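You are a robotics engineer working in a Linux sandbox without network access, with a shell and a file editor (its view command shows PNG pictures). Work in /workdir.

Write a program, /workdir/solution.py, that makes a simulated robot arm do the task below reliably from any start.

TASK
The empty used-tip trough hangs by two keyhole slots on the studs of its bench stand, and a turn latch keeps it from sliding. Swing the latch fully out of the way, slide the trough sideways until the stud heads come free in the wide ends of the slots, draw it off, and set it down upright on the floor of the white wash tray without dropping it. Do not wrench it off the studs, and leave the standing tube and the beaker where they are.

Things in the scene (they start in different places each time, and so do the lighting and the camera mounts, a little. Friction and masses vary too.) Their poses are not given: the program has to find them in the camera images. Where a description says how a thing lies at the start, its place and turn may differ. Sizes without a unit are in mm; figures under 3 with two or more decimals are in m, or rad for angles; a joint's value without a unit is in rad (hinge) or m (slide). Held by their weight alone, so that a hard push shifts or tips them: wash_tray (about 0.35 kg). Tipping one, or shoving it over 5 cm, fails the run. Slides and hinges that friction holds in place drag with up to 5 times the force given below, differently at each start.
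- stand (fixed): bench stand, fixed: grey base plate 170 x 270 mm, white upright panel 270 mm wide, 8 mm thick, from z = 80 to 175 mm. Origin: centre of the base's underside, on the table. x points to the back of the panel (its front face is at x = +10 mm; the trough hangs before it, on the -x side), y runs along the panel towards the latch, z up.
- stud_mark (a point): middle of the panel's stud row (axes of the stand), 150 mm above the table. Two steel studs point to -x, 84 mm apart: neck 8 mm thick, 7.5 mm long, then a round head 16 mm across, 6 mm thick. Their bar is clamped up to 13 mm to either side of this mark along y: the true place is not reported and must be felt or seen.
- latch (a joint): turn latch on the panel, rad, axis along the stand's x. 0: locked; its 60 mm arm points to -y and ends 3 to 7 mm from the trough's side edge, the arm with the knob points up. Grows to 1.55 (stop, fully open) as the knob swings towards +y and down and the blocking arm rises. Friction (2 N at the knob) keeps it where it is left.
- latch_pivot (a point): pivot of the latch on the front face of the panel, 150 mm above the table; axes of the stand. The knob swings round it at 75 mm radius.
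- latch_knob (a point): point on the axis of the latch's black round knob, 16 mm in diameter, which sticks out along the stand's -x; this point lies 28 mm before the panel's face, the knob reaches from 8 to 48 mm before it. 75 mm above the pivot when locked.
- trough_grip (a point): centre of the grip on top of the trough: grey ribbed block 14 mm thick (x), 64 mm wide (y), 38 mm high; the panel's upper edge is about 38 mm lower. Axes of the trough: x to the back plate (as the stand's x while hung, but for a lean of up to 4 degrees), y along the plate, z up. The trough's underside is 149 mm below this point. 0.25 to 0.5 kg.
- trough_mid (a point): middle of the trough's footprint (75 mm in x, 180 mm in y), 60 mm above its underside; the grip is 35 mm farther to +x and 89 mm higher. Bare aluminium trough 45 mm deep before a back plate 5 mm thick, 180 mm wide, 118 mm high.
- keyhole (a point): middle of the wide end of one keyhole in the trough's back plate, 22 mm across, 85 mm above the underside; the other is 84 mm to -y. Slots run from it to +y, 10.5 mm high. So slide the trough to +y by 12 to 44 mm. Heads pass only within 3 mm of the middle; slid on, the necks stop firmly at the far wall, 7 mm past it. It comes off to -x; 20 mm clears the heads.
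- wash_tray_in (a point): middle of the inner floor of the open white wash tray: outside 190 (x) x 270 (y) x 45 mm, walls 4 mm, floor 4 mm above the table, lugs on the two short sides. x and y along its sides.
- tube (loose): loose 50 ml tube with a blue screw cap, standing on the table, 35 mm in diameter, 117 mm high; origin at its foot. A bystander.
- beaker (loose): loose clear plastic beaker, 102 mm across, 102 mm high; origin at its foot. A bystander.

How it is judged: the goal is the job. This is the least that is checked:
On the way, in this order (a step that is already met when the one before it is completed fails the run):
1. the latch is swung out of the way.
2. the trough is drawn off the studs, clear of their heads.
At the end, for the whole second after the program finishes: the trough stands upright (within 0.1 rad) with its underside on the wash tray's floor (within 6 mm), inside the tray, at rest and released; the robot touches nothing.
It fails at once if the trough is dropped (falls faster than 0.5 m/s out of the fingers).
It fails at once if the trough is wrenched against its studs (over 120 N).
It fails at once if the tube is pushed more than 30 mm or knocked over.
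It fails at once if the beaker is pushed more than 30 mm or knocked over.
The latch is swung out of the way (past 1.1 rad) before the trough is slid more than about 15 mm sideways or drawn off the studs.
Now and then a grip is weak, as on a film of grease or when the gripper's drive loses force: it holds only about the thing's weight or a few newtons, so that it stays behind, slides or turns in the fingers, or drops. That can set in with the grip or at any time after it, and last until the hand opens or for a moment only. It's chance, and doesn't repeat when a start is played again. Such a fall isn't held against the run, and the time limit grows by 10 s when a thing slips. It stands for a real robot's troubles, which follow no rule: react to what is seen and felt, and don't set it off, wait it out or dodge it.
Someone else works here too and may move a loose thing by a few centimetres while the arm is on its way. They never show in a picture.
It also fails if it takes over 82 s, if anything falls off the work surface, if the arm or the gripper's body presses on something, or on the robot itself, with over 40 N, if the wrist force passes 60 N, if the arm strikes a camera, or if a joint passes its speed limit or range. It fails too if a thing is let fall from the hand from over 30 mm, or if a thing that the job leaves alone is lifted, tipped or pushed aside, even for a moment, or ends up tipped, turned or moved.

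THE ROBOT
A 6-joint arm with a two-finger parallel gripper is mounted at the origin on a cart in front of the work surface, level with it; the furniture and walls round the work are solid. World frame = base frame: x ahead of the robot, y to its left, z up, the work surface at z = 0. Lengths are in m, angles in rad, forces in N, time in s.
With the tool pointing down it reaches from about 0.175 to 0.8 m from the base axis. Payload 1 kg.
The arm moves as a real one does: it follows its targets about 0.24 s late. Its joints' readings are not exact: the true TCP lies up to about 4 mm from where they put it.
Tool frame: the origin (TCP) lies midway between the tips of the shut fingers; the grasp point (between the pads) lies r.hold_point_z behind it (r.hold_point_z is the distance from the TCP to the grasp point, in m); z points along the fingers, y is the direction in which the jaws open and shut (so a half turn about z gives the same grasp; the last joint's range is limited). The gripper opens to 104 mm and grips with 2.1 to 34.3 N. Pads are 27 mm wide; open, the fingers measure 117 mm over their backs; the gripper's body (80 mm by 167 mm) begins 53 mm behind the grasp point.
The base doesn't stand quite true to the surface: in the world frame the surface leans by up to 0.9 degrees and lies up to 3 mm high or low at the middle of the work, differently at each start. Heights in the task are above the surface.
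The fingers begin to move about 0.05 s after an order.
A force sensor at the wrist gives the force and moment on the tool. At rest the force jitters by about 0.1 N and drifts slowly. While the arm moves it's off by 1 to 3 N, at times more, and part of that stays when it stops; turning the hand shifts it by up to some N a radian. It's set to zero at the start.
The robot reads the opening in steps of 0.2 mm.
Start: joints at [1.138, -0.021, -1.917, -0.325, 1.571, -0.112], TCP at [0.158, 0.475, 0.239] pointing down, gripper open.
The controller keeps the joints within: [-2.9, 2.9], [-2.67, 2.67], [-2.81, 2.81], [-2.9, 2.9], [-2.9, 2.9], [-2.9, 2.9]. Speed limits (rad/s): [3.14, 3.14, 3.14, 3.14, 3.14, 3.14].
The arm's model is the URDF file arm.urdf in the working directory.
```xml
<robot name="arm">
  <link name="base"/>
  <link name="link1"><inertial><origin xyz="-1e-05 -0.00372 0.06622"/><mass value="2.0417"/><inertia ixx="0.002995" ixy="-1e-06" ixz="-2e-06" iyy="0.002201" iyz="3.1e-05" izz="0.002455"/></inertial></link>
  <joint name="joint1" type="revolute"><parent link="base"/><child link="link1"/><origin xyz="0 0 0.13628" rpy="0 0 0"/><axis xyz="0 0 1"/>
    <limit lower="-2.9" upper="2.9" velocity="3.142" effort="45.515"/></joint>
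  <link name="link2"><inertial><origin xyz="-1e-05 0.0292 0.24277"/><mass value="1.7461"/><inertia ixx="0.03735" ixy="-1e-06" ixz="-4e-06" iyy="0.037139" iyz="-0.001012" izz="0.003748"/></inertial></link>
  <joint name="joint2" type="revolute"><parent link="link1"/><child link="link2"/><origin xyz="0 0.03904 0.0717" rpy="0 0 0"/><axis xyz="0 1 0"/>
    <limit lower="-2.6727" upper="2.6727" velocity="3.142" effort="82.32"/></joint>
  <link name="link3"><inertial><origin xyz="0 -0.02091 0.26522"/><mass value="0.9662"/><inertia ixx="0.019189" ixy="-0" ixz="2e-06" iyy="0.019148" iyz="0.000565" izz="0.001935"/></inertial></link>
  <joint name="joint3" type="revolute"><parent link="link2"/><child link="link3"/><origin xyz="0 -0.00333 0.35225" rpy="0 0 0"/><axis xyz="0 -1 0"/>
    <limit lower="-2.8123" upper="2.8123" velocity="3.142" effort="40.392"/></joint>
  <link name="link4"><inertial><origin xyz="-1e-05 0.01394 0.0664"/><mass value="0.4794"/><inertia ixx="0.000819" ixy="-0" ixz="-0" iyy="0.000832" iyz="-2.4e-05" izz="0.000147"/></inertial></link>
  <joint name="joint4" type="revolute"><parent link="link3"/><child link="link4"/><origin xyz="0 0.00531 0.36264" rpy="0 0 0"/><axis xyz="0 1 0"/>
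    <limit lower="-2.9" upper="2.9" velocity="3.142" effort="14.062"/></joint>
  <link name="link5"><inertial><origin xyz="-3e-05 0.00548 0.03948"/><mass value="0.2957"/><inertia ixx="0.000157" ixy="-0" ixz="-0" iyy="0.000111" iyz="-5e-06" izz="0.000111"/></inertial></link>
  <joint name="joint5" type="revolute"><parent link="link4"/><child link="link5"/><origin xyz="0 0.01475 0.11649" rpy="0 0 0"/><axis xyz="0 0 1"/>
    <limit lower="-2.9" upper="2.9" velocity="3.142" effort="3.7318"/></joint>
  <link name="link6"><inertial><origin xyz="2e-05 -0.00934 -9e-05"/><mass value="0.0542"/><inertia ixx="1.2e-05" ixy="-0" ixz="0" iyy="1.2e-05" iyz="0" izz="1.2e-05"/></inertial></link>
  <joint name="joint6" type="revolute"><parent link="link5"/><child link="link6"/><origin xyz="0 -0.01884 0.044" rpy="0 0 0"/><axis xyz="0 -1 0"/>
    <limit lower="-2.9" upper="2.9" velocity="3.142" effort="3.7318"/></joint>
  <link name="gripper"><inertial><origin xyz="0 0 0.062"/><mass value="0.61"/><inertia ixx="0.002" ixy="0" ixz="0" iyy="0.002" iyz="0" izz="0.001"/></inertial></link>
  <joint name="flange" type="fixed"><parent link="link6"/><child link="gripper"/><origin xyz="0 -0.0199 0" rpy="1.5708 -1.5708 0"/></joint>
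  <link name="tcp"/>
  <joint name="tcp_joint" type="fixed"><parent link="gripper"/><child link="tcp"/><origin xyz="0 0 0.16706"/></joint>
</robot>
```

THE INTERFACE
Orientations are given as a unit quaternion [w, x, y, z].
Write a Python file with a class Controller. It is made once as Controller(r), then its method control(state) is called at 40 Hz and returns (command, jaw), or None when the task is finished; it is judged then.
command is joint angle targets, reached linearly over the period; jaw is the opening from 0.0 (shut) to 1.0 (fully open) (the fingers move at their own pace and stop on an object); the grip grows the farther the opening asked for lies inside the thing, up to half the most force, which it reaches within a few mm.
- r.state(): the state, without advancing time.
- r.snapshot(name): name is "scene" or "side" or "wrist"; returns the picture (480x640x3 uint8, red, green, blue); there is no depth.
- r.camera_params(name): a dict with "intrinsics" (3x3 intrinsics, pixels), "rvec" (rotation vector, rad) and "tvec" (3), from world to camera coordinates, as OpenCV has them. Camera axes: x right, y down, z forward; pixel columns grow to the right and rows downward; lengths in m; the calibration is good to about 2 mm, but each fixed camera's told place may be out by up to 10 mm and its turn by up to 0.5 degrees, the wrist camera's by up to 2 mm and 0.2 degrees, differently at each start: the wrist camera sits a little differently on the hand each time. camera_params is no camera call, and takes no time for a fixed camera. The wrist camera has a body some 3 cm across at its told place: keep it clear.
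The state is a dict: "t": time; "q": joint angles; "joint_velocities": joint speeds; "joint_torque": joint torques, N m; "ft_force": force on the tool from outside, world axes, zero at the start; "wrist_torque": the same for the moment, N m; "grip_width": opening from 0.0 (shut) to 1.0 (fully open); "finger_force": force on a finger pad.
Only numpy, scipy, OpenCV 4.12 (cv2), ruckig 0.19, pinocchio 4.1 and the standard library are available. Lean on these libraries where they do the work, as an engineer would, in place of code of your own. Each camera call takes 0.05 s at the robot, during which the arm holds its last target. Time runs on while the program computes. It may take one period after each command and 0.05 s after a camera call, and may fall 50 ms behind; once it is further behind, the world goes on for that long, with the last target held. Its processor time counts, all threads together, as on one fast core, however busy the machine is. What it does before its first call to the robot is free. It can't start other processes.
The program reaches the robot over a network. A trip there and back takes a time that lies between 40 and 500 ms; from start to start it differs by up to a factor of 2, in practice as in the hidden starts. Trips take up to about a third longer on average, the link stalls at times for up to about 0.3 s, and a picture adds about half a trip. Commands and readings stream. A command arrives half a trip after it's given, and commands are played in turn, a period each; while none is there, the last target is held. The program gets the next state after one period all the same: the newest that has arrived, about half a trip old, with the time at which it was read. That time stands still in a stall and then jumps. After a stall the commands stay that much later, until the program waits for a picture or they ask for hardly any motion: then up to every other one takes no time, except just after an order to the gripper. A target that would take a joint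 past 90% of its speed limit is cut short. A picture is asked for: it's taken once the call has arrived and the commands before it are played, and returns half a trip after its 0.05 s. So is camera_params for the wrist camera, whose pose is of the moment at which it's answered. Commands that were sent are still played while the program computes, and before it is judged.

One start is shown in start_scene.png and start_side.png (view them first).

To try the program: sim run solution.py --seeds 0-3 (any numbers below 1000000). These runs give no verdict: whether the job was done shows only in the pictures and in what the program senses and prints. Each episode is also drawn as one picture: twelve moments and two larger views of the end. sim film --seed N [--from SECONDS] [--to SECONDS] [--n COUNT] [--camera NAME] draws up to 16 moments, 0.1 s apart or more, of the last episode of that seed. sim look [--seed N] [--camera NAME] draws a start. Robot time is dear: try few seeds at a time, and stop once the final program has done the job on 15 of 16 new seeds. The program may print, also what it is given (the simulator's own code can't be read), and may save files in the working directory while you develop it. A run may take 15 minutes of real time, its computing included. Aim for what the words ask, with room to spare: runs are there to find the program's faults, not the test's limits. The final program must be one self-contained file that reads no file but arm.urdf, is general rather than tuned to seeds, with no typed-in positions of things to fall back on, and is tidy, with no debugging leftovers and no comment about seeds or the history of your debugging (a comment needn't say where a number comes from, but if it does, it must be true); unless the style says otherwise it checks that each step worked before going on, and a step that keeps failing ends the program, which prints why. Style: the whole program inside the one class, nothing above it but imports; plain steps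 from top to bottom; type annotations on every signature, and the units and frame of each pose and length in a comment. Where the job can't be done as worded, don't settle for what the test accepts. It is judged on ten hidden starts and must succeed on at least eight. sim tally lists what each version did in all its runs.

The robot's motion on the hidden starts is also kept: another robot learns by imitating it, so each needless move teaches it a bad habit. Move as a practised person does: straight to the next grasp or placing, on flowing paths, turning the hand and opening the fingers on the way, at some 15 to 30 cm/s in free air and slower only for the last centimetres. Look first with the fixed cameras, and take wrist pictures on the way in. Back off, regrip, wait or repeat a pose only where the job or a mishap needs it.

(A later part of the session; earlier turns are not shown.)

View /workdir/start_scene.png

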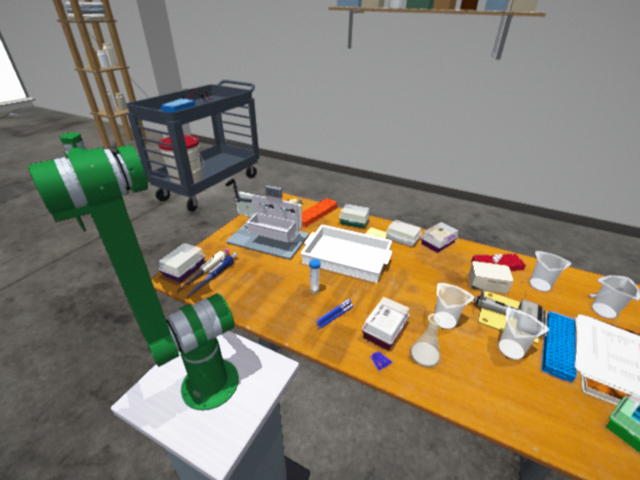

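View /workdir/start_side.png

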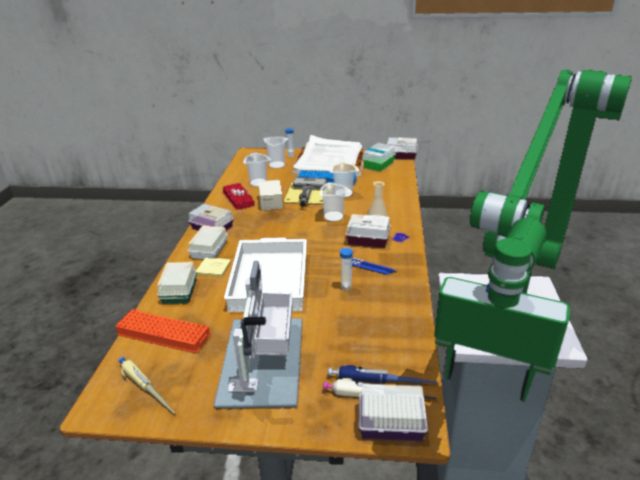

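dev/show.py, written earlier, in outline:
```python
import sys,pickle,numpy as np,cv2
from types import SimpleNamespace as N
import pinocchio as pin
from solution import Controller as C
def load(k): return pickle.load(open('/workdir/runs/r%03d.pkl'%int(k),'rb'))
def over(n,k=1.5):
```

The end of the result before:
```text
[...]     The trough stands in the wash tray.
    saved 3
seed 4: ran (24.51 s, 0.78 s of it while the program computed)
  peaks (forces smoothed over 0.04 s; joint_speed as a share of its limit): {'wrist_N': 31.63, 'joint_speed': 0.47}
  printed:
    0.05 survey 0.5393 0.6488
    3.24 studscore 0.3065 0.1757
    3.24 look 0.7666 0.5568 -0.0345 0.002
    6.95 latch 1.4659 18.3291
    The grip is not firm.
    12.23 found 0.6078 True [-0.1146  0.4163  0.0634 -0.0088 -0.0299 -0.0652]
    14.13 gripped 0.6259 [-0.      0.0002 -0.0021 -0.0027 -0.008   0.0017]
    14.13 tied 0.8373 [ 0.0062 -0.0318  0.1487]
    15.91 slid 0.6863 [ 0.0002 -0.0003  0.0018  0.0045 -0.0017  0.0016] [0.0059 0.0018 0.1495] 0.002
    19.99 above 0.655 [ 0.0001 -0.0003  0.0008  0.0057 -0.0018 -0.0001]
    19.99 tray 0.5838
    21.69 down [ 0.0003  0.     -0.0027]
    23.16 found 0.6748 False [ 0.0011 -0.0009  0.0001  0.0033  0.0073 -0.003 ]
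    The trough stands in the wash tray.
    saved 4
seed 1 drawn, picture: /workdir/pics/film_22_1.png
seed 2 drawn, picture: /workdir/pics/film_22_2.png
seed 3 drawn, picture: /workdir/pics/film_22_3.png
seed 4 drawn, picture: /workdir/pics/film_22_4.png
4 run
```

```bash
cd /workdir; echo S2; python3 dev/show.py log 2 9.2 12.8 4; echo; python3 dev/show.py log 2 21 23.2 4; echo S4;  python3 dev/show.py log 4 5.8 11 4; echo S3;  python3 dev/show.py log 3 10.5 17.8 4; cat > dev/studs.py <<'E'
import sys;sys.path.insert(0,'dev')
from show import *
ims=[]
for k in sys.argv[1:]:
    log,notes,*_=load(k);n=[n for n in notes if n['name']=='look'][0]
    H=n['matrix']@n['stand']@np.array([[0,0,-.0025],[-.00025,0,.04],[0,-.00025,.17],[0,0,1]])
    im=cv2.convertScaleAbs(cv2.warpPerspective(n['img'][...,::-1],H,(640,150),flags=cv2.WARP_INVERSE_MAP|2),alpha=1.4)
    if 'free_y' in n:
      for y in(-.042,.042): cv2.circle(im,(int((.04-(n['free_y']-.028+y))/.00025),80),31,(0,255,255),1)
    cv2.putText(im,k,(5,20),0,.7,(0,255,255),2);ims.append(im)
grid(ims,2 if len(ims)<9 else 3)
E
python3 dev/studs.py 0 1 2 3 4; cp pics/s.png pics/s2.png; python3 dev/show.py pic 2
```

View /workdir/pics/s2.png

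View /workdir/pics/s.png

```text
S2
9.22 [  8.  -34.9 200.3] [  8.4 -29.6 212. ] F [ 0.6  0.2 -0.7] M [-1.1  1.   1. ] 0.26 43.7 0.0
9.32 [  8.  -34.9 200.3] [  8.1 -32.9 205.1] F [ 0.1 -0.1  0. ] M [-0.4 -0.3 -0.8] 0.09 43.7 0.0
9.41 [  8.  -34.9 200.3] [  8.  -34.2 202. ] F [0.  0.5 0.3] M [-1.4  0.9 -0.4] 0.00 43.7 0.0
9.51 [  8.  -34.9 200.3] [  8.1 -34.5 201.1] F [ 0.1 -0.1  0.3] M [-1.7  0.1 -0. ] 0.00 37.4 0.0
9.61 [  8.  -34.9 200.3] [  7.6 -33.8 200.8] F [-1.7 -1.   2.3] M [-13.2  36.    1. ] 0.00 16.5 1.3
10.01 [  8.  -34.9 200.3] [  7.1 -32.6 200.7] F [-3.3  2.   3. ] M [15.5 67.9 15.2] 0.00 13.9 17.1
10.12 [  7.8 -33.5 200.6] [  7.1 -32.7 200.7] F [-3.8  2.1  3.4] M [18.2 80.3 19.9] 0.00 13.9 17.1
10.22 [  7.4 -29.4 201.2] [  7.2 -32.7 200.7] F [-4.5  2.   4.4] M [16.  93.9 23. ] 0.00 13.9 17.2
10.32 [  7.1 -24.4 201.5] [  7.2 -32.6 200.7] F [-5.5 -0.   5.8] M [ -5.9 119.7  29.4] 0.00 13.9 17.2
10.42 [  6.9 -19.4 201.7] [  7.2 -31.8 200.6] F [-7.9 -4.4  7.6] M [-59.5 164.6  31.1] 0.00 14.1 17.3
10.52 [  6.8 -14.4 201.8] [  7.3 -28.6 200.7] F [-8.3 -4.5  7.7] M [-67.  181.6  34.4] 0.00 14.1 17.3
10.62 [  6.8  -9.4 201.9] [  7.4 -24.8 200.9] F [-8.9 -5.2  8. ] M [-86.5 198.7  35.2] 0.00 14.1 17.3
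10.72 [  6.8  -5.6 201.9] [  7.5 -20.3 200.9] F [-9.8 -5.2  8.7] M [-96.  211.6  35.6] 0.00 14.1 17.4
10.82 [  6.8  -4.5 201.9] [  7.8 -16.4 201.2] F [-10.6  -7.5   9.2] M [-131.   229.8   32.1] 0.00 14.2 17.5
10.92 [  6.8  -4.5 201.9] [  6.2 -10.9 198.9] F [-1.1 -0.1 -5.2] M [23.6 -2.6  4.7] 0.00 13.9 17.2
11.02 [  6.8  -4.5 201.9] [  5.7  -8.9 196.9] F [-0.4 -0.3 -4. ] M [-4.   1.6 -2. ] 0.00 13.9 17.1
11.12 [  6.8  -4.5 201.9] [  6.2  -7.6 198.1] F [-0.4  0.2 -3.8] M [ 1.6 -9.   0.3] 0.00 13.9 17.1
11.22 [  6.8  -4.5 201.9] [  6.2  -5.7 199.1] F [-0.   0.6 -3.8] M [10.9 -7.4 -1.9] 0.00 13.9 17.1
11.32 [  6.8  -4.5 201.9] [  6.5  -5.4 199.7] F [-0.1  0.1 -3.9] M [ 2.1 -8.6  0.3] 0.00 13.9 17.1
11.43 [  6.8  -4.5 201.9] [  6.5  -4.7 200.1] F [-0.   0.3 -3.9] M [ 4.9 -7.6 -0.5] 0.00 13.9 17.1
11.53 [  6.8  -4.5 201.9] [  6.5  -4.6 200.2] F [ 0.   0.1 -4.3] M [ 2.2 -6.   0.8] 0.00 13.9 17.1
11.62 [  6.8  -4.5 201.9] [  6.5  -4.5 200.7] F [ 0.1  0.3 -4.3] M [ 2.3 -5.5  0.4] 0.00 13.9 17.1
11.89 [  6.8  -4.5 201.8] [  6.7  -4.4 201.6] F [ 0.1  0.1 -4.1] M [-0.6 -5.3  0.6] 0.00 13.9 17.1
12.00 [  6.8  -4.5 200.8] [  6.7  -4.4 201.7] F [ 0.2  0.2 -4. ] M [ 1.3 -5.6 -0.7] 0.00 13.9 17.1
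12.09 [  6.8  -4.5 198.6] [  6.7  -4.4 201.8] F [-0.1  0.1 -4. ] M [-0.8  2.7  0.7] 0.00 13.9 17.1
12.19 [  6.8  -4.6 196.1] [  6.8  -4.  201.9] F [-1.8 -0.2 -4. ] M [-9.5 45.3  5.6] 0.00 13.9 17.1
12.29 [  6.8  -4.6 193.8] [  6.8  -3.5 201. ] F [-2.7 -0.1 -3.4] M [ 2.1 66.3  8.6] 0.00 13.9 17.1
12.38 [  6.8  -4.6 192.9] [  6.8  -3.5 198.4] F [-2.5  0.3 -3.4] M [ 3.9 52.3 10.2] 0.00 13.9 17.1
12.49 [  6.8  -4.6 192.9] [  6.8  -3.8 195.4] F [-1.6 -0.3 -4. ] M [ 2.2 36.8 10.9] 0.42 13.9 17.1
12.59 [  6.8  -4.6 192.9] [  6.9  -3.7 195.2] F [-5.4 -1.5  0.9] M [-27.3 120.7  12.3] 0.42 13.9 17.2
12.69 [  6.8  -4.6 192.9] [  8.5  -4.4 195.7] F [-0.1 -0.4  0.1] M [-1.3  3.5  1.2] 0.42 29.7 0.0
12.79 [  6.8  -4.6 193.3] [  8.4  -4.4 195.3] F [0.1 0.3 0.3] M [ 0.5 -1.1  0.6] 0.42 41.9 0.0

21.36 [ 109.2 -372.9  278.7] [ 109.4 -372.4  279.8] F [-0.1  0.5 -3.9] M [-0.2 -7.7 -0.4] 0.00 14.1 17.0
21.45 [ 108.9 -373.9  273.4] [ 109.4 -372.5  279.6] F [-0.1  0.3 -3.9] M [-2.3 -5.8  1.9] 0.00 14.1 17.0
21.56 [ 108.2 -376.   261.4] [ 109.4 -372.9  278.1] F [ 0.1  0.4 -3.7] M [-2.  -6.   0.8] 0.00 14.1 17.0
21.66 [ 107.1 -379.1  242.9] [ 109.2 -374.1  272.4] F [-0.4  0.4 -2.6] M [ 0.4 -5.1  0.5] 0.00 14.1 17.0
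21.77 [ 106.  -382.4  221.6] [ 108.4 -376.6  258.5] F [-0.  -0.2 -2.9] M [-0.4 -5.   0.1] 0.00 14.1 17.0
21.87 [ 105.1 -384.9  202.1] [ 107.2 -379.7  239.8] F [ 0.9 -0.9 -3. ] M [-2.9 -6.8  0.8] 0.00 14.1 17.0
21.96 [ 104.7 -386.1  185.5] [ 105.9 -382.6  220.6] F [-0.  -0.8 -4. ] M [-2.8 -6.3  0.9] 0.00 14.1 17.0
22.06 [ 104.6 -386.3  172.6] [ 104.7 -385.   201.2] F [ 1.2 -0.2 -3.6] M [-2.5 -4.7  1.1] 0.00 14.1 17.0
22.16 [ 104.6 -386.4  163.6] [ 104.2 -386.4  185.2] F [-0.2 -0.4 -3.5] M [-4.3 -6.5  0.3] 0.00 14.1 17.0
22.25 [ 104.6 -386.4  157.9] [ 104.  -386.8  173.3] F [-0.3 -0.9 -4.5] M [-3.9 -6.9  0.4] 0.00 14.1 17.0
22.37 [ 104.6 -386.5  153.6] [ 104.2 -386.4  163. ] F [ 0.8  0.1 -4.2] M [-0.8 -7.5  0.2] 0.00 14.1 17.0
22.46 [ 104.6 -386.5  149.7] [ 104.5 -386.6  158.1] F [-0.  -0.2 -4. ] M [-3.4 -6.8  0.3] 0.00 14.1 17.0
22.56 [ 104.6 -386.6  146. ] [ 104.7 -386.7  153.9] F [ 0.4 -0.  -4.1] M [-1.8 -5.7  0.2] 0.00 14.1 17.0
22.66 [ 104.6 -386.6  142.6] [ 104.7 -386.6  150. ] F [ 0.1  0.  -4. ] M [-3.3 -5.8  1.4] 0.00 14.1 17.0
22.76 [ 104.6 -386.7  139.3] [ 104.7 -386.7  146.3] F [-0.3 -0.2 -3.8] M [-3.8 -7.2  0.8] 0.00 14.1 17.0
22.86 [ 104.6 -386.7  136.1] [ 105.3 -387.7  144.2] F [-0.4  0.9 -0.7] M [-15.6  19.2  -4.7] 0.00 13.9 17.1
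22.96 [ 105.5 -388.   143.9] [ 106.6 -388.   143.4] F [-1.7  0.9  4.1] M [ 3.3 66.7 -2.9] 0.42 14.1 17.3
23.07 [ 105.5 -388.   143.9] [ 106.7 -386.9  141.6] F [-0.1  1.1 -0.6] M [ 4.9 -2.   0.5] 0.42 20.3 0.0
23.16 [ 105.5 -388.   143.9] [ 105.7 -387.6  140.7] F [0.2 0.1 0.9] M [-1.7  0.4  0.9] 0.42 38.8 0.0
S4
5.85 [-17.5 163.2 179.2] [-16.5 145.1 199.6] F [-6.4 -7.1  7.7] M [-138.4   93.8  -35.3] 0.00 0.5 4.8
5.95 [-17.5 165.8 174.3] [-16.5 149.9 195.9] F [-5.7 -6.9  7.7] M [-139.2   90.9  -39.9] 0.00 0.5 4.8
6.04 [-17.5 167.5 169.9] [-16.4 153.9 192.2] F [-5.  -6.2  8. ] M [-137.    86.5  -44.4] 0.00 0.5 4.9
6.15 [-17.5 168.7 166.2] [-16.4 158.2 187.2] F [-5.  -5.8  8. ] M [-139.9   82.1  -44.4] 0.00 0.5 5.0
6.24 [-17.4 169.5 163.1] [-16.4 161.2 182.9] F [-5.5 -5.8  9.1] M [-140.6   77.   -50. ] 0.00 0.5 5.1
6.34 [-17.4 170.  160.5] [-16.4 163.8 178.1] F [-5.5 -5.5  8.9] M [-144.1   74.9  -51.9] 0.00 0.5 5.2
6.44 [-17.4 170.4 158.3] [-16.4 165.7 173.8] F [-5.  -5.4  9. ] M [-150.5   71.3  -53.9] 0.00 0.5 5.3
6.55 [-17.4 170.6 156.2] [-16.3 167.1 169.9] F [-4.3 -5.1 10. ] M [-152.5   67.3  -57.2] 0.00 0.5 5.5
6.64 [-17.4 170.8 154.1] [-16.3 167.9 167.2] F [-4.8 -5.4 10.3] M [-155.9   68.2  -60.1] 0.00 0.5 5.6
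6.75 [-17.4 170.8 152.1] [-16.3 168.4 164.5] F [-5.3 -5.1 10.5] M [-160.3   65.9  -61.7] 0.00 0.5 5.7
6.85 [-17.4 170.8 150. ] [-16.3 168.8 162.4] F [-5.1 -5.  10.5] M [-163.3   65.8  -62.4] 0.00 0.5 5.8
6.95 [-16.2 169.1 161. ] [-16.2 169.1 161. ] F [-6.2 -5.8 14.8] M [-220.5   81.8  -82.2] 0.00 0.5 7.5
7.04 [-16.2 168.5 161.7] [-16.1 169.1 161.2] F [-8.6 -8.  18.2] M [-288.7  105.3 -110.7] 0.00 0.5 9.6
7.15 [-16.2 165.8 166.3] [-16.  169.2 161.3] F [-10.7 -10.2  22.8] M [-371.8  128.8 -143.8] 0.00 0.5 12.1
7.24 [-16.3 166.1 177.4] [-15.9 169.3 161.5] F [-12.8 -11.4  26.8] M [-440.2  145.7 -168.8] 0.00 0.5 14.1
7.33 [-16.4 173.3 188.2] [-16.  169.2 161.7] F [-10.9 -10.9  23. ] M [-387.6  132.3 -152.4] 0.00 0.5 12.6
7.42 [-16.2 176.9 199.5] [-16.2 169.1 161.7] F [-6.4 -6.  12.2] M [-196.3   76.9  -84.2] 0.00 0.5 6.8
7.54 [-15.6 173.1 212.4] [-16.6 167.9 163.7] F [0.5 1.8 0.8] M [39.5  0.4  0.7] 0.00 0.5 0.0
7.65 [-14.7 163.7 226.2] [-16.9 168.3 174. ] F [0.2 2.6 1. ] M [36.5 -1.8  1.7] 0.00 0.5 0.0
7.75 [-13.6 150.9 239.1] [-16.2 174.  187.2] F [0.7 1.6 1.9] M [29.1  0.1  2.8] 0.00 0.5 0.0
7.85 [-11.7 133.3 248.9] [-19.  179.  197.1] F [-0.3  3.1  1. ] M [44.1  6.1 -3.5] 0.00 0.5 0.0
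7.95 [ -9.  111.7 254.8] [-18.  175.7 210.8] F [-0.3  3.9  0.9] M [36.3 -2.2  2.5] 0.00 0.5 0.0
8.04 [ -5.8  87.5 257.1] [-16.7 167.7 224.2] F [0.5 1.6 1.6] M [29.3 -1.6  2.6] 0.42 0.5 0.0
8.15 [ -2.3  62.2 256.4] [-14.8 153.4 238.9] F [ 0.8 -0.8  2. ] M [24.1 -0.4  1.3] 0.42 0.5 0.0
8.24 [  1.1  38.  253.1] [-12.7 137.  248.2] F [0.8 0.6 1.7] M [17.6 -0.8  2.1] 0.42 0.5 0.0
8.35 [  3.9  17.2 247. ] [ -9.6 113.5 254.9] F [0.1 1.6 1.1] M [12.1 -1.5  1.9] 0.42 0.5 0.0
8.45 [  5.9   0.4 238.5] [ -6.   89.1 257.1] F [-1.1  0.1  1.4] M [ 9.4 -1.2  1. ] 0.42 12.1 0.0
8.55 [  7.3 -12.3 228.7] [ -1.5  62.6 256.4] F [-1.3 -0.2 -0.2] M [ 5.6 -0.9  1. ] 0.42 36.6 0.0
8.65 [  8.1 -21.4 218.5] [  2.   38.6 253. ] F [ 0.9 -0.6  0. ] M [ 1.5 -1.9  1.3] 0.42 42.8 0.0
8.74 [  8.6 -27.7 208.9] [  4.5  19.6 247.4] F [ 0.5 -0.1 -0.1] M [ 0.  -0.2 -0.1] 0.42 43.6 0.0
8.85 [  8.8 -31.8 200.5] [  6.6   1.3 238.3] F [0.  0.3 0.1] M [-2.6 -1.   0.2] 0.42 43.6 0.0
8.93 [  8.8 -33.7 195.8] [  7.6  -8.5 231. ] F [0.7 0.5 0.5] M [-1.7 -1.8 -0.3] 0.42 43.7 0.0
9.05 [  8.8 -34.1 194.9] [  8.6 -20.5 218.4] F [-0.2 -0.3  0.6] M [-2.6 -1.8 -0.1] 0.42 43.7 0.0
9.15 [  8.8 -34.1 194.9] [  9.  -26.8 210.1] F [ 0.8 -0.4  1.1] M [-1.5 -2.4  0.1] 0.26 43.7 0.0
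9.25 [  8.8 -34.1 194.9] [  9.  -31.1 202.2] F [ 1.  -0.7 -0.4] M [-2.6 -1.6 -0.6] 0.09 43.7 0.0
9.35 [  8.8 -34.1 194.9] [  8.8 -33.1 197.3] F [ 0.4 -0.3  0.4] M [-0.7 -2.5 -0.2] 0.00 43.7 0.0
9.43 [  8.8 -34.1 194.9] [  8.8 -33.7 195.9] F [0.2 0.  0. ] M [-1.4 -2.8  1.5] 0.00 43.3 0.0
9.53 [  8.8 -34.1 194.9] [  8.8 -33.8 195.4] F [0.4 0.  0.2] M [3.3 2.2 1.9] 0.00 24.7 0.2
10.00 [  8.8 -34.1 194.8] [  7.2 -32.2 194. ] F [-3.   0.   0.5] M [ 6.9 69.3  0.4] 0.00 14.1 6.8
10.09 [  8.8 -34.1 193.8] [  7.4 -32.8 193.8] F [-3.4  0.2  0.2] M [10.1 74.2 -0.7] 0.00 14.1 6.8
10.20 [  8.8 -34.1 191.6] [  7.7 -33.4 193.7] F [-3.5  0.6  0.6] M [ 9.5 80.1 -0.4] 0.00 14.2 6.8
10.30 [  8.8 -34.1 189.1] [  7.8 -33.8 192.9] F [-4.8 -0.1  0.7] M [  1.8 104.5  -0.9] 0.00 14.2 6.8
10.40 [  8.8 -34.1 186.8] [  7.8 -34.  190.9] F [-5.2  0.1  0.6] M [  0.9 108.2   0.6] 0.00 14.2 6.8
10.50 [  8.8 -34.1 185.9] [  7.9 -34.1 188.5] F [-5.3 -0.5  0.5] M [  1.5 106.3  -0.6] 0.00 14.2 6.8
10.60 [  8.8 -34.1 185.9] [  7.9 -34.1 186.3] F [-4.8 -0.3  0.4] M [  0.6 103.2   2.6] 0.42 14.2 6.8
10.70 [  8.8 -34.1 185.9] [  7.9 -34.2 185.1] F [-4.7 -0.2  0.6] M [ 0.3 99.6  0. ] 0.42 14.1 6.8
10.79 [  8.8 -34.1 185.9] [  9.7 -35.5 185.8] F [ 1.1 -0.4  0.3] M [-0.2 -5.2  0.8] 0.42 23.9 0.0
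10.88 [  8.8 -34.1 186.3] [ 10.2 -36.9 185.6] F [ 0.  -0.3  0.1] M [-0.6  1.2  1.4] 0.42 40.3 0.0
11.00 [  8.8 -33.9 190.2] [ 10.  -36.9 185.5] F [ 0.7  0.2 -0. ] M [ 0.4 -1.1  1.2] 0.42 43.4 0.0
S3
10.64 [  8.6 -33.9 198.1] [  8.  -35.1 198.3] F [-7.3  2.4  5.7] M [ 39.3 142.8  12.4] 0.00 14.1 17.1
10.74 [  8.7 -31.9 198.7] [  7.9 -35.1 198.3] F [-7.1  2.4  5.8] M [ 37.  142.6  12.3] 0.00 14.1 17.1
10.84 [  8.8 -27.3 199.2] [  7.9 -35.  198.3] F [-6.   1.9  5.4] M [ 26.6 120.1  13.6] 0.00 14.1 17.1
10.94 [  8.8 -22.3 199.4] [  7.6 -34.6 198.4] F [-3.1 -2.4  1.6] M [-49.6  52.1  21.9] 0.00 14.1 17.0
11.04 [  8.8 -17.3 199.5] [  7.6 -30.3 198.5] F [-3.8 -2.   1.5] M [-50.7  63.9  24. ] 0.00 14.1 17.0
11.08 [  8.8 -13.8 199.5] [  7.6 -28.  198.5] F [-3.7 -1.6  0.6] M [-55.2  67.3  24.9] 0.00 14.1 17.0
11.24 [  8.9 -12.9 199.5] [  7.7 -19.9 198.8] F [-4.8 -2.4  1. ] M [-71.4  82.6  25.7] 0.00 14.1 17.0
11.34 [  8.9 -12.9 199.5] [  7.6 -11.8 195.8] F [-2.8  0.5 -3.9] M [ 8.6 43.6 11. ] 0.00 14.1 17.0
11.43 [  8.9 -12.9 199.5] [  7.9  -9.6 196. ] F [-3.7  0.2 -3.8] M [-8.1 63.1 15.6] 0.00 14.1 17.0
11.54 [  8.9 -12.9 199.5] [  7.9 -10.4 196.6] F [-4.1  0.9 -3.6] M [12.2 69.1 17. ] 0.00 14.1 17.0
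11.64 [  8.9 -12.9 199.5] [  7.9 -11.  197.1] F [-4.   0.6 -4. ] M [ 7.6 69.1 17.6] 0.00 14.1 17.0
11.72 [  8.9 -12.9 199.5] [  7.9 -11.1 197.3] F [-4.1  0.8 -3.9] M [ 9.7 73.6 17.7] 0.00 14.1 17.0
11.85 [  8.9 -12.9 199.5] [  7.9 -11.5 197.6] F [-4.3  0.9 -4.1] M [12.5 79.  18.8] 0.00 14.1 17.0
11.94 [  8.9 -12.9 199.5] [  7.9 -12.  198. ] F [-4.8  1.2 -4. ] M [11.7 90.5 20.4] 0.00 14.1 17.0
12.04 [  8.9 -12.9 199.5] [  8.  -12.4 198.2] F [-5.4  1.2 -4.1] M [ 16.9 102.4  21.9] 0.00 14.1 17.1
12.30 [  8.7 -12.9 199.5] [  8.  -12.6 198.3] F [-5.7  1.3 -4.1] M [ 20.4 108.2  22.8] 0.00 14.1 17.1
12.40 [  6.9 -12.9 199.5] [  8.  -12.6 198.3] F [-5.6  1.3 -4. ] M [ 19.9 109.   23.3] 0.00 14.1 17.1
12.50 [  3.4 -12.9 199.5] [  7.9 -13.  198.9] F [-5.1  0.8 -4.4] M [  7.5 100.2  22.3] 0.00 14.1 17.1
12.60 [ -0.4 -12.9 199.5] [  7.6 -13.7 200.9] F [-3.4  0.3 -4. ] M [-2.3 65.3 17.1] 0.00 14.1 17.0
12.70 [ -4.5 -12.9 199.5] [  6.2 -13.3 202.9] F [-0.   0.1 -3.6] M [-10.7 -18.2  -0.4] 0.00 13.9 17.1
12.79 [  4.2 -12.2 202.9] [  3.5 -11.6 202.9] F [ 2.5 -0.9 -4.1] M [-23.8 -80.1 -14.6] 0.00 13.9 17.2
12.90 [  5.3 -12.4 202.1] [ -2.3 -10.7 201. ] F [-1.   0.8 -3.8] M [ 5.1 15.4  0.3] 0.00 13.9 17.1
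12.99 [  7.8 -12.8 200.3] [ -3.1 -12.3 201. ] F [-0.7  0.4 -3.4] M [-1.8  2.4 -0.2] 0.00 13.9 17.1
13.09 [  8.8 -12.9 199.5] [ -0.  -12.9 200.8] F [-1.1  0.6 -3.6] M [2.  2.8 0.9] 0.00 13.9 17.1
13.20 [  8.9 -12.9 199.5] [  5.1 -12.5 200.5] F [-0.5  0.2 -3.3] M [-2.9 -7.6  0.3] 0.00 13.9 17.1
13.31 [  8.9 -12.9 199.5] [  6.9 -12.9 199.3] F [-1.9  0.3 -3.3] M [ 4.9 17.5  6.3] 0.00 13.9 17.1
13.40 [  8.9 -12.9 199.5] [  7.  -13.6 198.7] F [-3.1  0.5 -2.9] M [11.1 52.7 14. ] 0.00 13.9 17.2
13.50 [  8.9 -12.9 199.5] [  7.  -14.  198.4] F [-3.8  1.1 -3.1] M [16.1 72.2 21.9] 0.00 13.9 17.2
13.60 [  8.9 -12.9 199.5] [  7.1 -14.2 198.3] F [-4.7  1.2 -3.3] M [21.2 87.4 25.1] 0.00 13.9 17.2
13.70 [  8.9 -12.9 199.5] [  7.1 -14.2 198.3] F [-5.3  1.3 -3.2] M [ 19.5 102.8  28.5] 0.00 13.9 17.2
13.79 [  8.9 -12.9 199.5] [  7.2 -14.2 198.3] F [-5.7  0.9 -3. ] M [ 12.8 112.1  31.8] 0.00 13.9 17.2
13.91 [  8.9 -12.9 199.5] [  7.2 -14.2 198.3] F [-5.7  0.8 -3.2] M [ 10.8 111.2  31.1] 0.00 13.9 17.2
13.99 [  8.9 -12.3 199.5] [  7.2 -14.2 198.4] F [-5.7  0.7 -3.1] M [ 11.7 110.6  30.3] 0.00 13.9 17.2
14.10 [  8.9 -10.9 199.5] [  7.2 -14.1 198.4] F [-6.   0.6 -3. ] M [  6.9 113.6  31.1] 0.00 13.9 17.2
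14.20 [  8.9  -9.4 199.5] [  7.3 -14.1 198.4] F [-6.3 -0.  -2.6] M [ -4.2 121.   34. ] 0.00 13.9 17.2
14.30 [  8.9  -7.9 199.5] [  7.3 -13.8 198.4] F [-6.5 -0.7 -2.7] M [-20.4 129.5  33.3] 0.00 13.9 17.2
14.40 [  8.9  -6.4 199.5] [  7.5 -13.2 198.3] F [-7.1 -1.4 -3.1] M [-29.2 141.   37.2] 0.00 14.1 17.2
14.50 [  8.9  -4.9 199.5] [  7.4 -12.  198.1] F [-7.2 -1.1 -3.3] M [-31.4 142.1  37.4] 0.00 14.1 17.2
14.60 [  8.9  -3.4 199.5] [  7.4 -10.5 197.9] F [-7.4 -1.5 -3.4] M [-32.8 140.7  36. ] 0.00 13.9 17.2
14.70 [  8.9  -1.9 199.5] [  7.4  -9.  197.9] F [-7.4 -1.2 -3.4] M [-32.9 140.7  35.6] 0.00 13.9 17.2
14.80 [  8.9  -0.4 199.5] [  7.4  -7.5 197.8] F [-7.2 -1.6 -3.4] M [-32.2 142.8  33. ] 0.00 13.9 17.2
14.90 [  8.9   1.1 199.4] [  7.4  -6.  197.8] F [-7.4 -1.6 -3.5] M [-31.7 142.4  33.4] 0.00 13.9 17.2
14.93 [  8.9   2.6 199.4] [  7.4  -5.5 197.8] F [-7.4 -1.5 -3.3] M [-31.6 142.2  33.5] 0.00 13.9 17.2
14.93 [  8.9   4.1 199.4] [  7.4  -5.5 197.8] F [-7.4 -1.5 -3.3] M [-31.6 142.2  33.5] 0.00 13.9 17.2
15.20 [  8.9   5.6 199.4] [  7.4  -2.1 197.8] F [-7.  -1.8 -3.3] M [-38.5 139.9  31.7] 0.00 13.9 17.2
15.30 [  8.9   7.1 199.4] [  7.4  -2.  197.9] F [-6.7 -2.6 -3.7] M [-55.5 131.4  31.9] 0.00 13.9 17.2
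15.40 [  8.9   8.6 199.4] [  7.3  -1.9 198.1] F [-6.2 -3.2 -4.2] M [-73.7 122.8  30.3] 0.00 13.9 17.2
15.49 [  7.4  -2.2 198.2] [  7.2  -1.7 198.2] F [-5.7 -4.5 -4.6] M [-98.3 110.8  31.6] 0.00 13.9 17.2
15.61 [  7.8  -4.5 198.6] [  7.2  -1.5 198.5] F [-5.1 -5.8 -5. ] M [-130.2   93.1   33. ] 0.00 13.9 17.2
15.70 [  8.5  -8.  199.2] [  7.1  -1.2 198.8] F [-4.4 -7.1 -4.8] M [-152.2   87.5   32.9] 0.00 13.9 17.2
15.80 [  8.8  -9.7 199.5] [  7.3  -1.  199. ] F [-4.9 -4.8 -2.9] M [-113.3   99.8   30.3] 0.00 14.1 17.2
15.90 [  8.9  -9.8 199.5] [  7.2  -1.4 198.8] F [-5.  -1.1 -3.4] M [-35.7  91.2  19.8] 0.00 13.9 17.1
16.00 [  8.9  -9.8 199.5] [  7.5  -2.4 198.1] F [-6.2  1.6 -3.1] M [ 39.8 127.   26.5] 0.00 14.1 17.2
16.10 [  8.9  -9.8 199.5] [  7.7  -5.1 197.7] F [-7.4  1.9 -3.8] M [ 34.2 141.3  26.3] 0.00 14.1 17.2
16.20 [  8.9  -9.8 199.5] [  7.6  -8.  197.8] F [-6.4  0.8 -3.4] M [ 18.8 122.7  25.7] 0.00 14.1 17.2
16.30 [  8.9  -9.8 199.5] [  7.6  -8.6 197.8] F [-6.7  1.7 -2.9] M [ 31.5 133.6  28.3] 0.00 14.1 17.2
16.40 [  8.9  -9.8 199.5] [  7.6  -8.8 197.8] F [-7.   1.6 -3.1] M [ 30.6 132.9  28.8] 0.00 14.1 17.2
16.50 [  8.9  -9.8 199.5] [  7.6  -8.9 197.8] F [-6.9  1.7 -3.1] M [ 31.6 135.1  27. ] 0.00 14.1 17.2
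16.60 [  8.9  -9.8 199.5] [  7.6  -8.9 197.8] F [-7.   1.8 -3.2] M [ 31.5 135.3  26.7] 0.00 14.1 17.2
16.70 [  8.1  -9.8 199.5] [  7.6  -8.9 197.8] F [-6.9  1.8 -3. ] M [ 34.  135.2  27.7] 0.00 14.1 17.2
16.80 [  5.3  -9.8 199.5] [  7.6  -8.9 197.8] F [-6.7  1.9 -3.3] M [ 33.1 134.4  26.7] 0.00 14.1 17.2
16.90 [  1.5  -9.8 199.5] [  7.5  -9.3 197.9] F [-5.1  1.5 -4. ] M [17.  96.4 23.3] 0.00 14.1 17.2
17.00 [  6.7  -9.8 199.7] [  6.7  -9.8 199.7] F [-0.6  0.1 -3.5] M [-3.2  4.1  1.4] 0.00 13.9 17.1
17.10 [  7.4  -9.8 199.7] [  4.   -8.9 201.2] F [-0.3  0.6 -2.8] M [-3.1 -3.1 -0.3] 0.00 13.9 17.1
17.20 [  8.6  -9.8 199.5] [  2.9  -8.3 200.7] F [-0.3  0.4 -3.3] M [-1.   1.2  0.8] 0.00 13.9 17.1
17.30 [  8.9  -9.8 199.5] [  4.7  -7.6 200.3] F [-0.2  0.4 -3.7] M [ 8.4 -5.4 -1.9] 0.00 13.9 17.1
17.40 [  8.9  -9.8 199.1] [  6.5  -9.1 200.1] F [-0.6 -0.  -3.7] M [-3.9 -4.9  0.5] 0.00 13.9 17.1
17.50 [  8.9  -9.8 197.4] [  7.2  -9.7 199.5] F [-1.7  0.5 -3.5] M [ 8.2 22.1  7.5] 0.00 13.9 17.1
17.60 [  8.8  -9.8 194.9] [  7.2 -10.5 198.5] F [-2.4  0.7 -2.9] M [ 5.9 37.4 10.9] 0.00 13.9 17.1
17.70 [  8.8  -9.8 192.4] [  7.3 -11.6 197.1] F [-3.9  1.2 -2.5] M [19.  82.6 21.5] 0.00 13.9 17.1
17.80 [  8.8  -9.9 190.8] [  7.5 -12.8 195.4] F [-5.8  0.5 -1.7] M [  0.6 119.8  32.1] 0.00 14.1 17.2
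```

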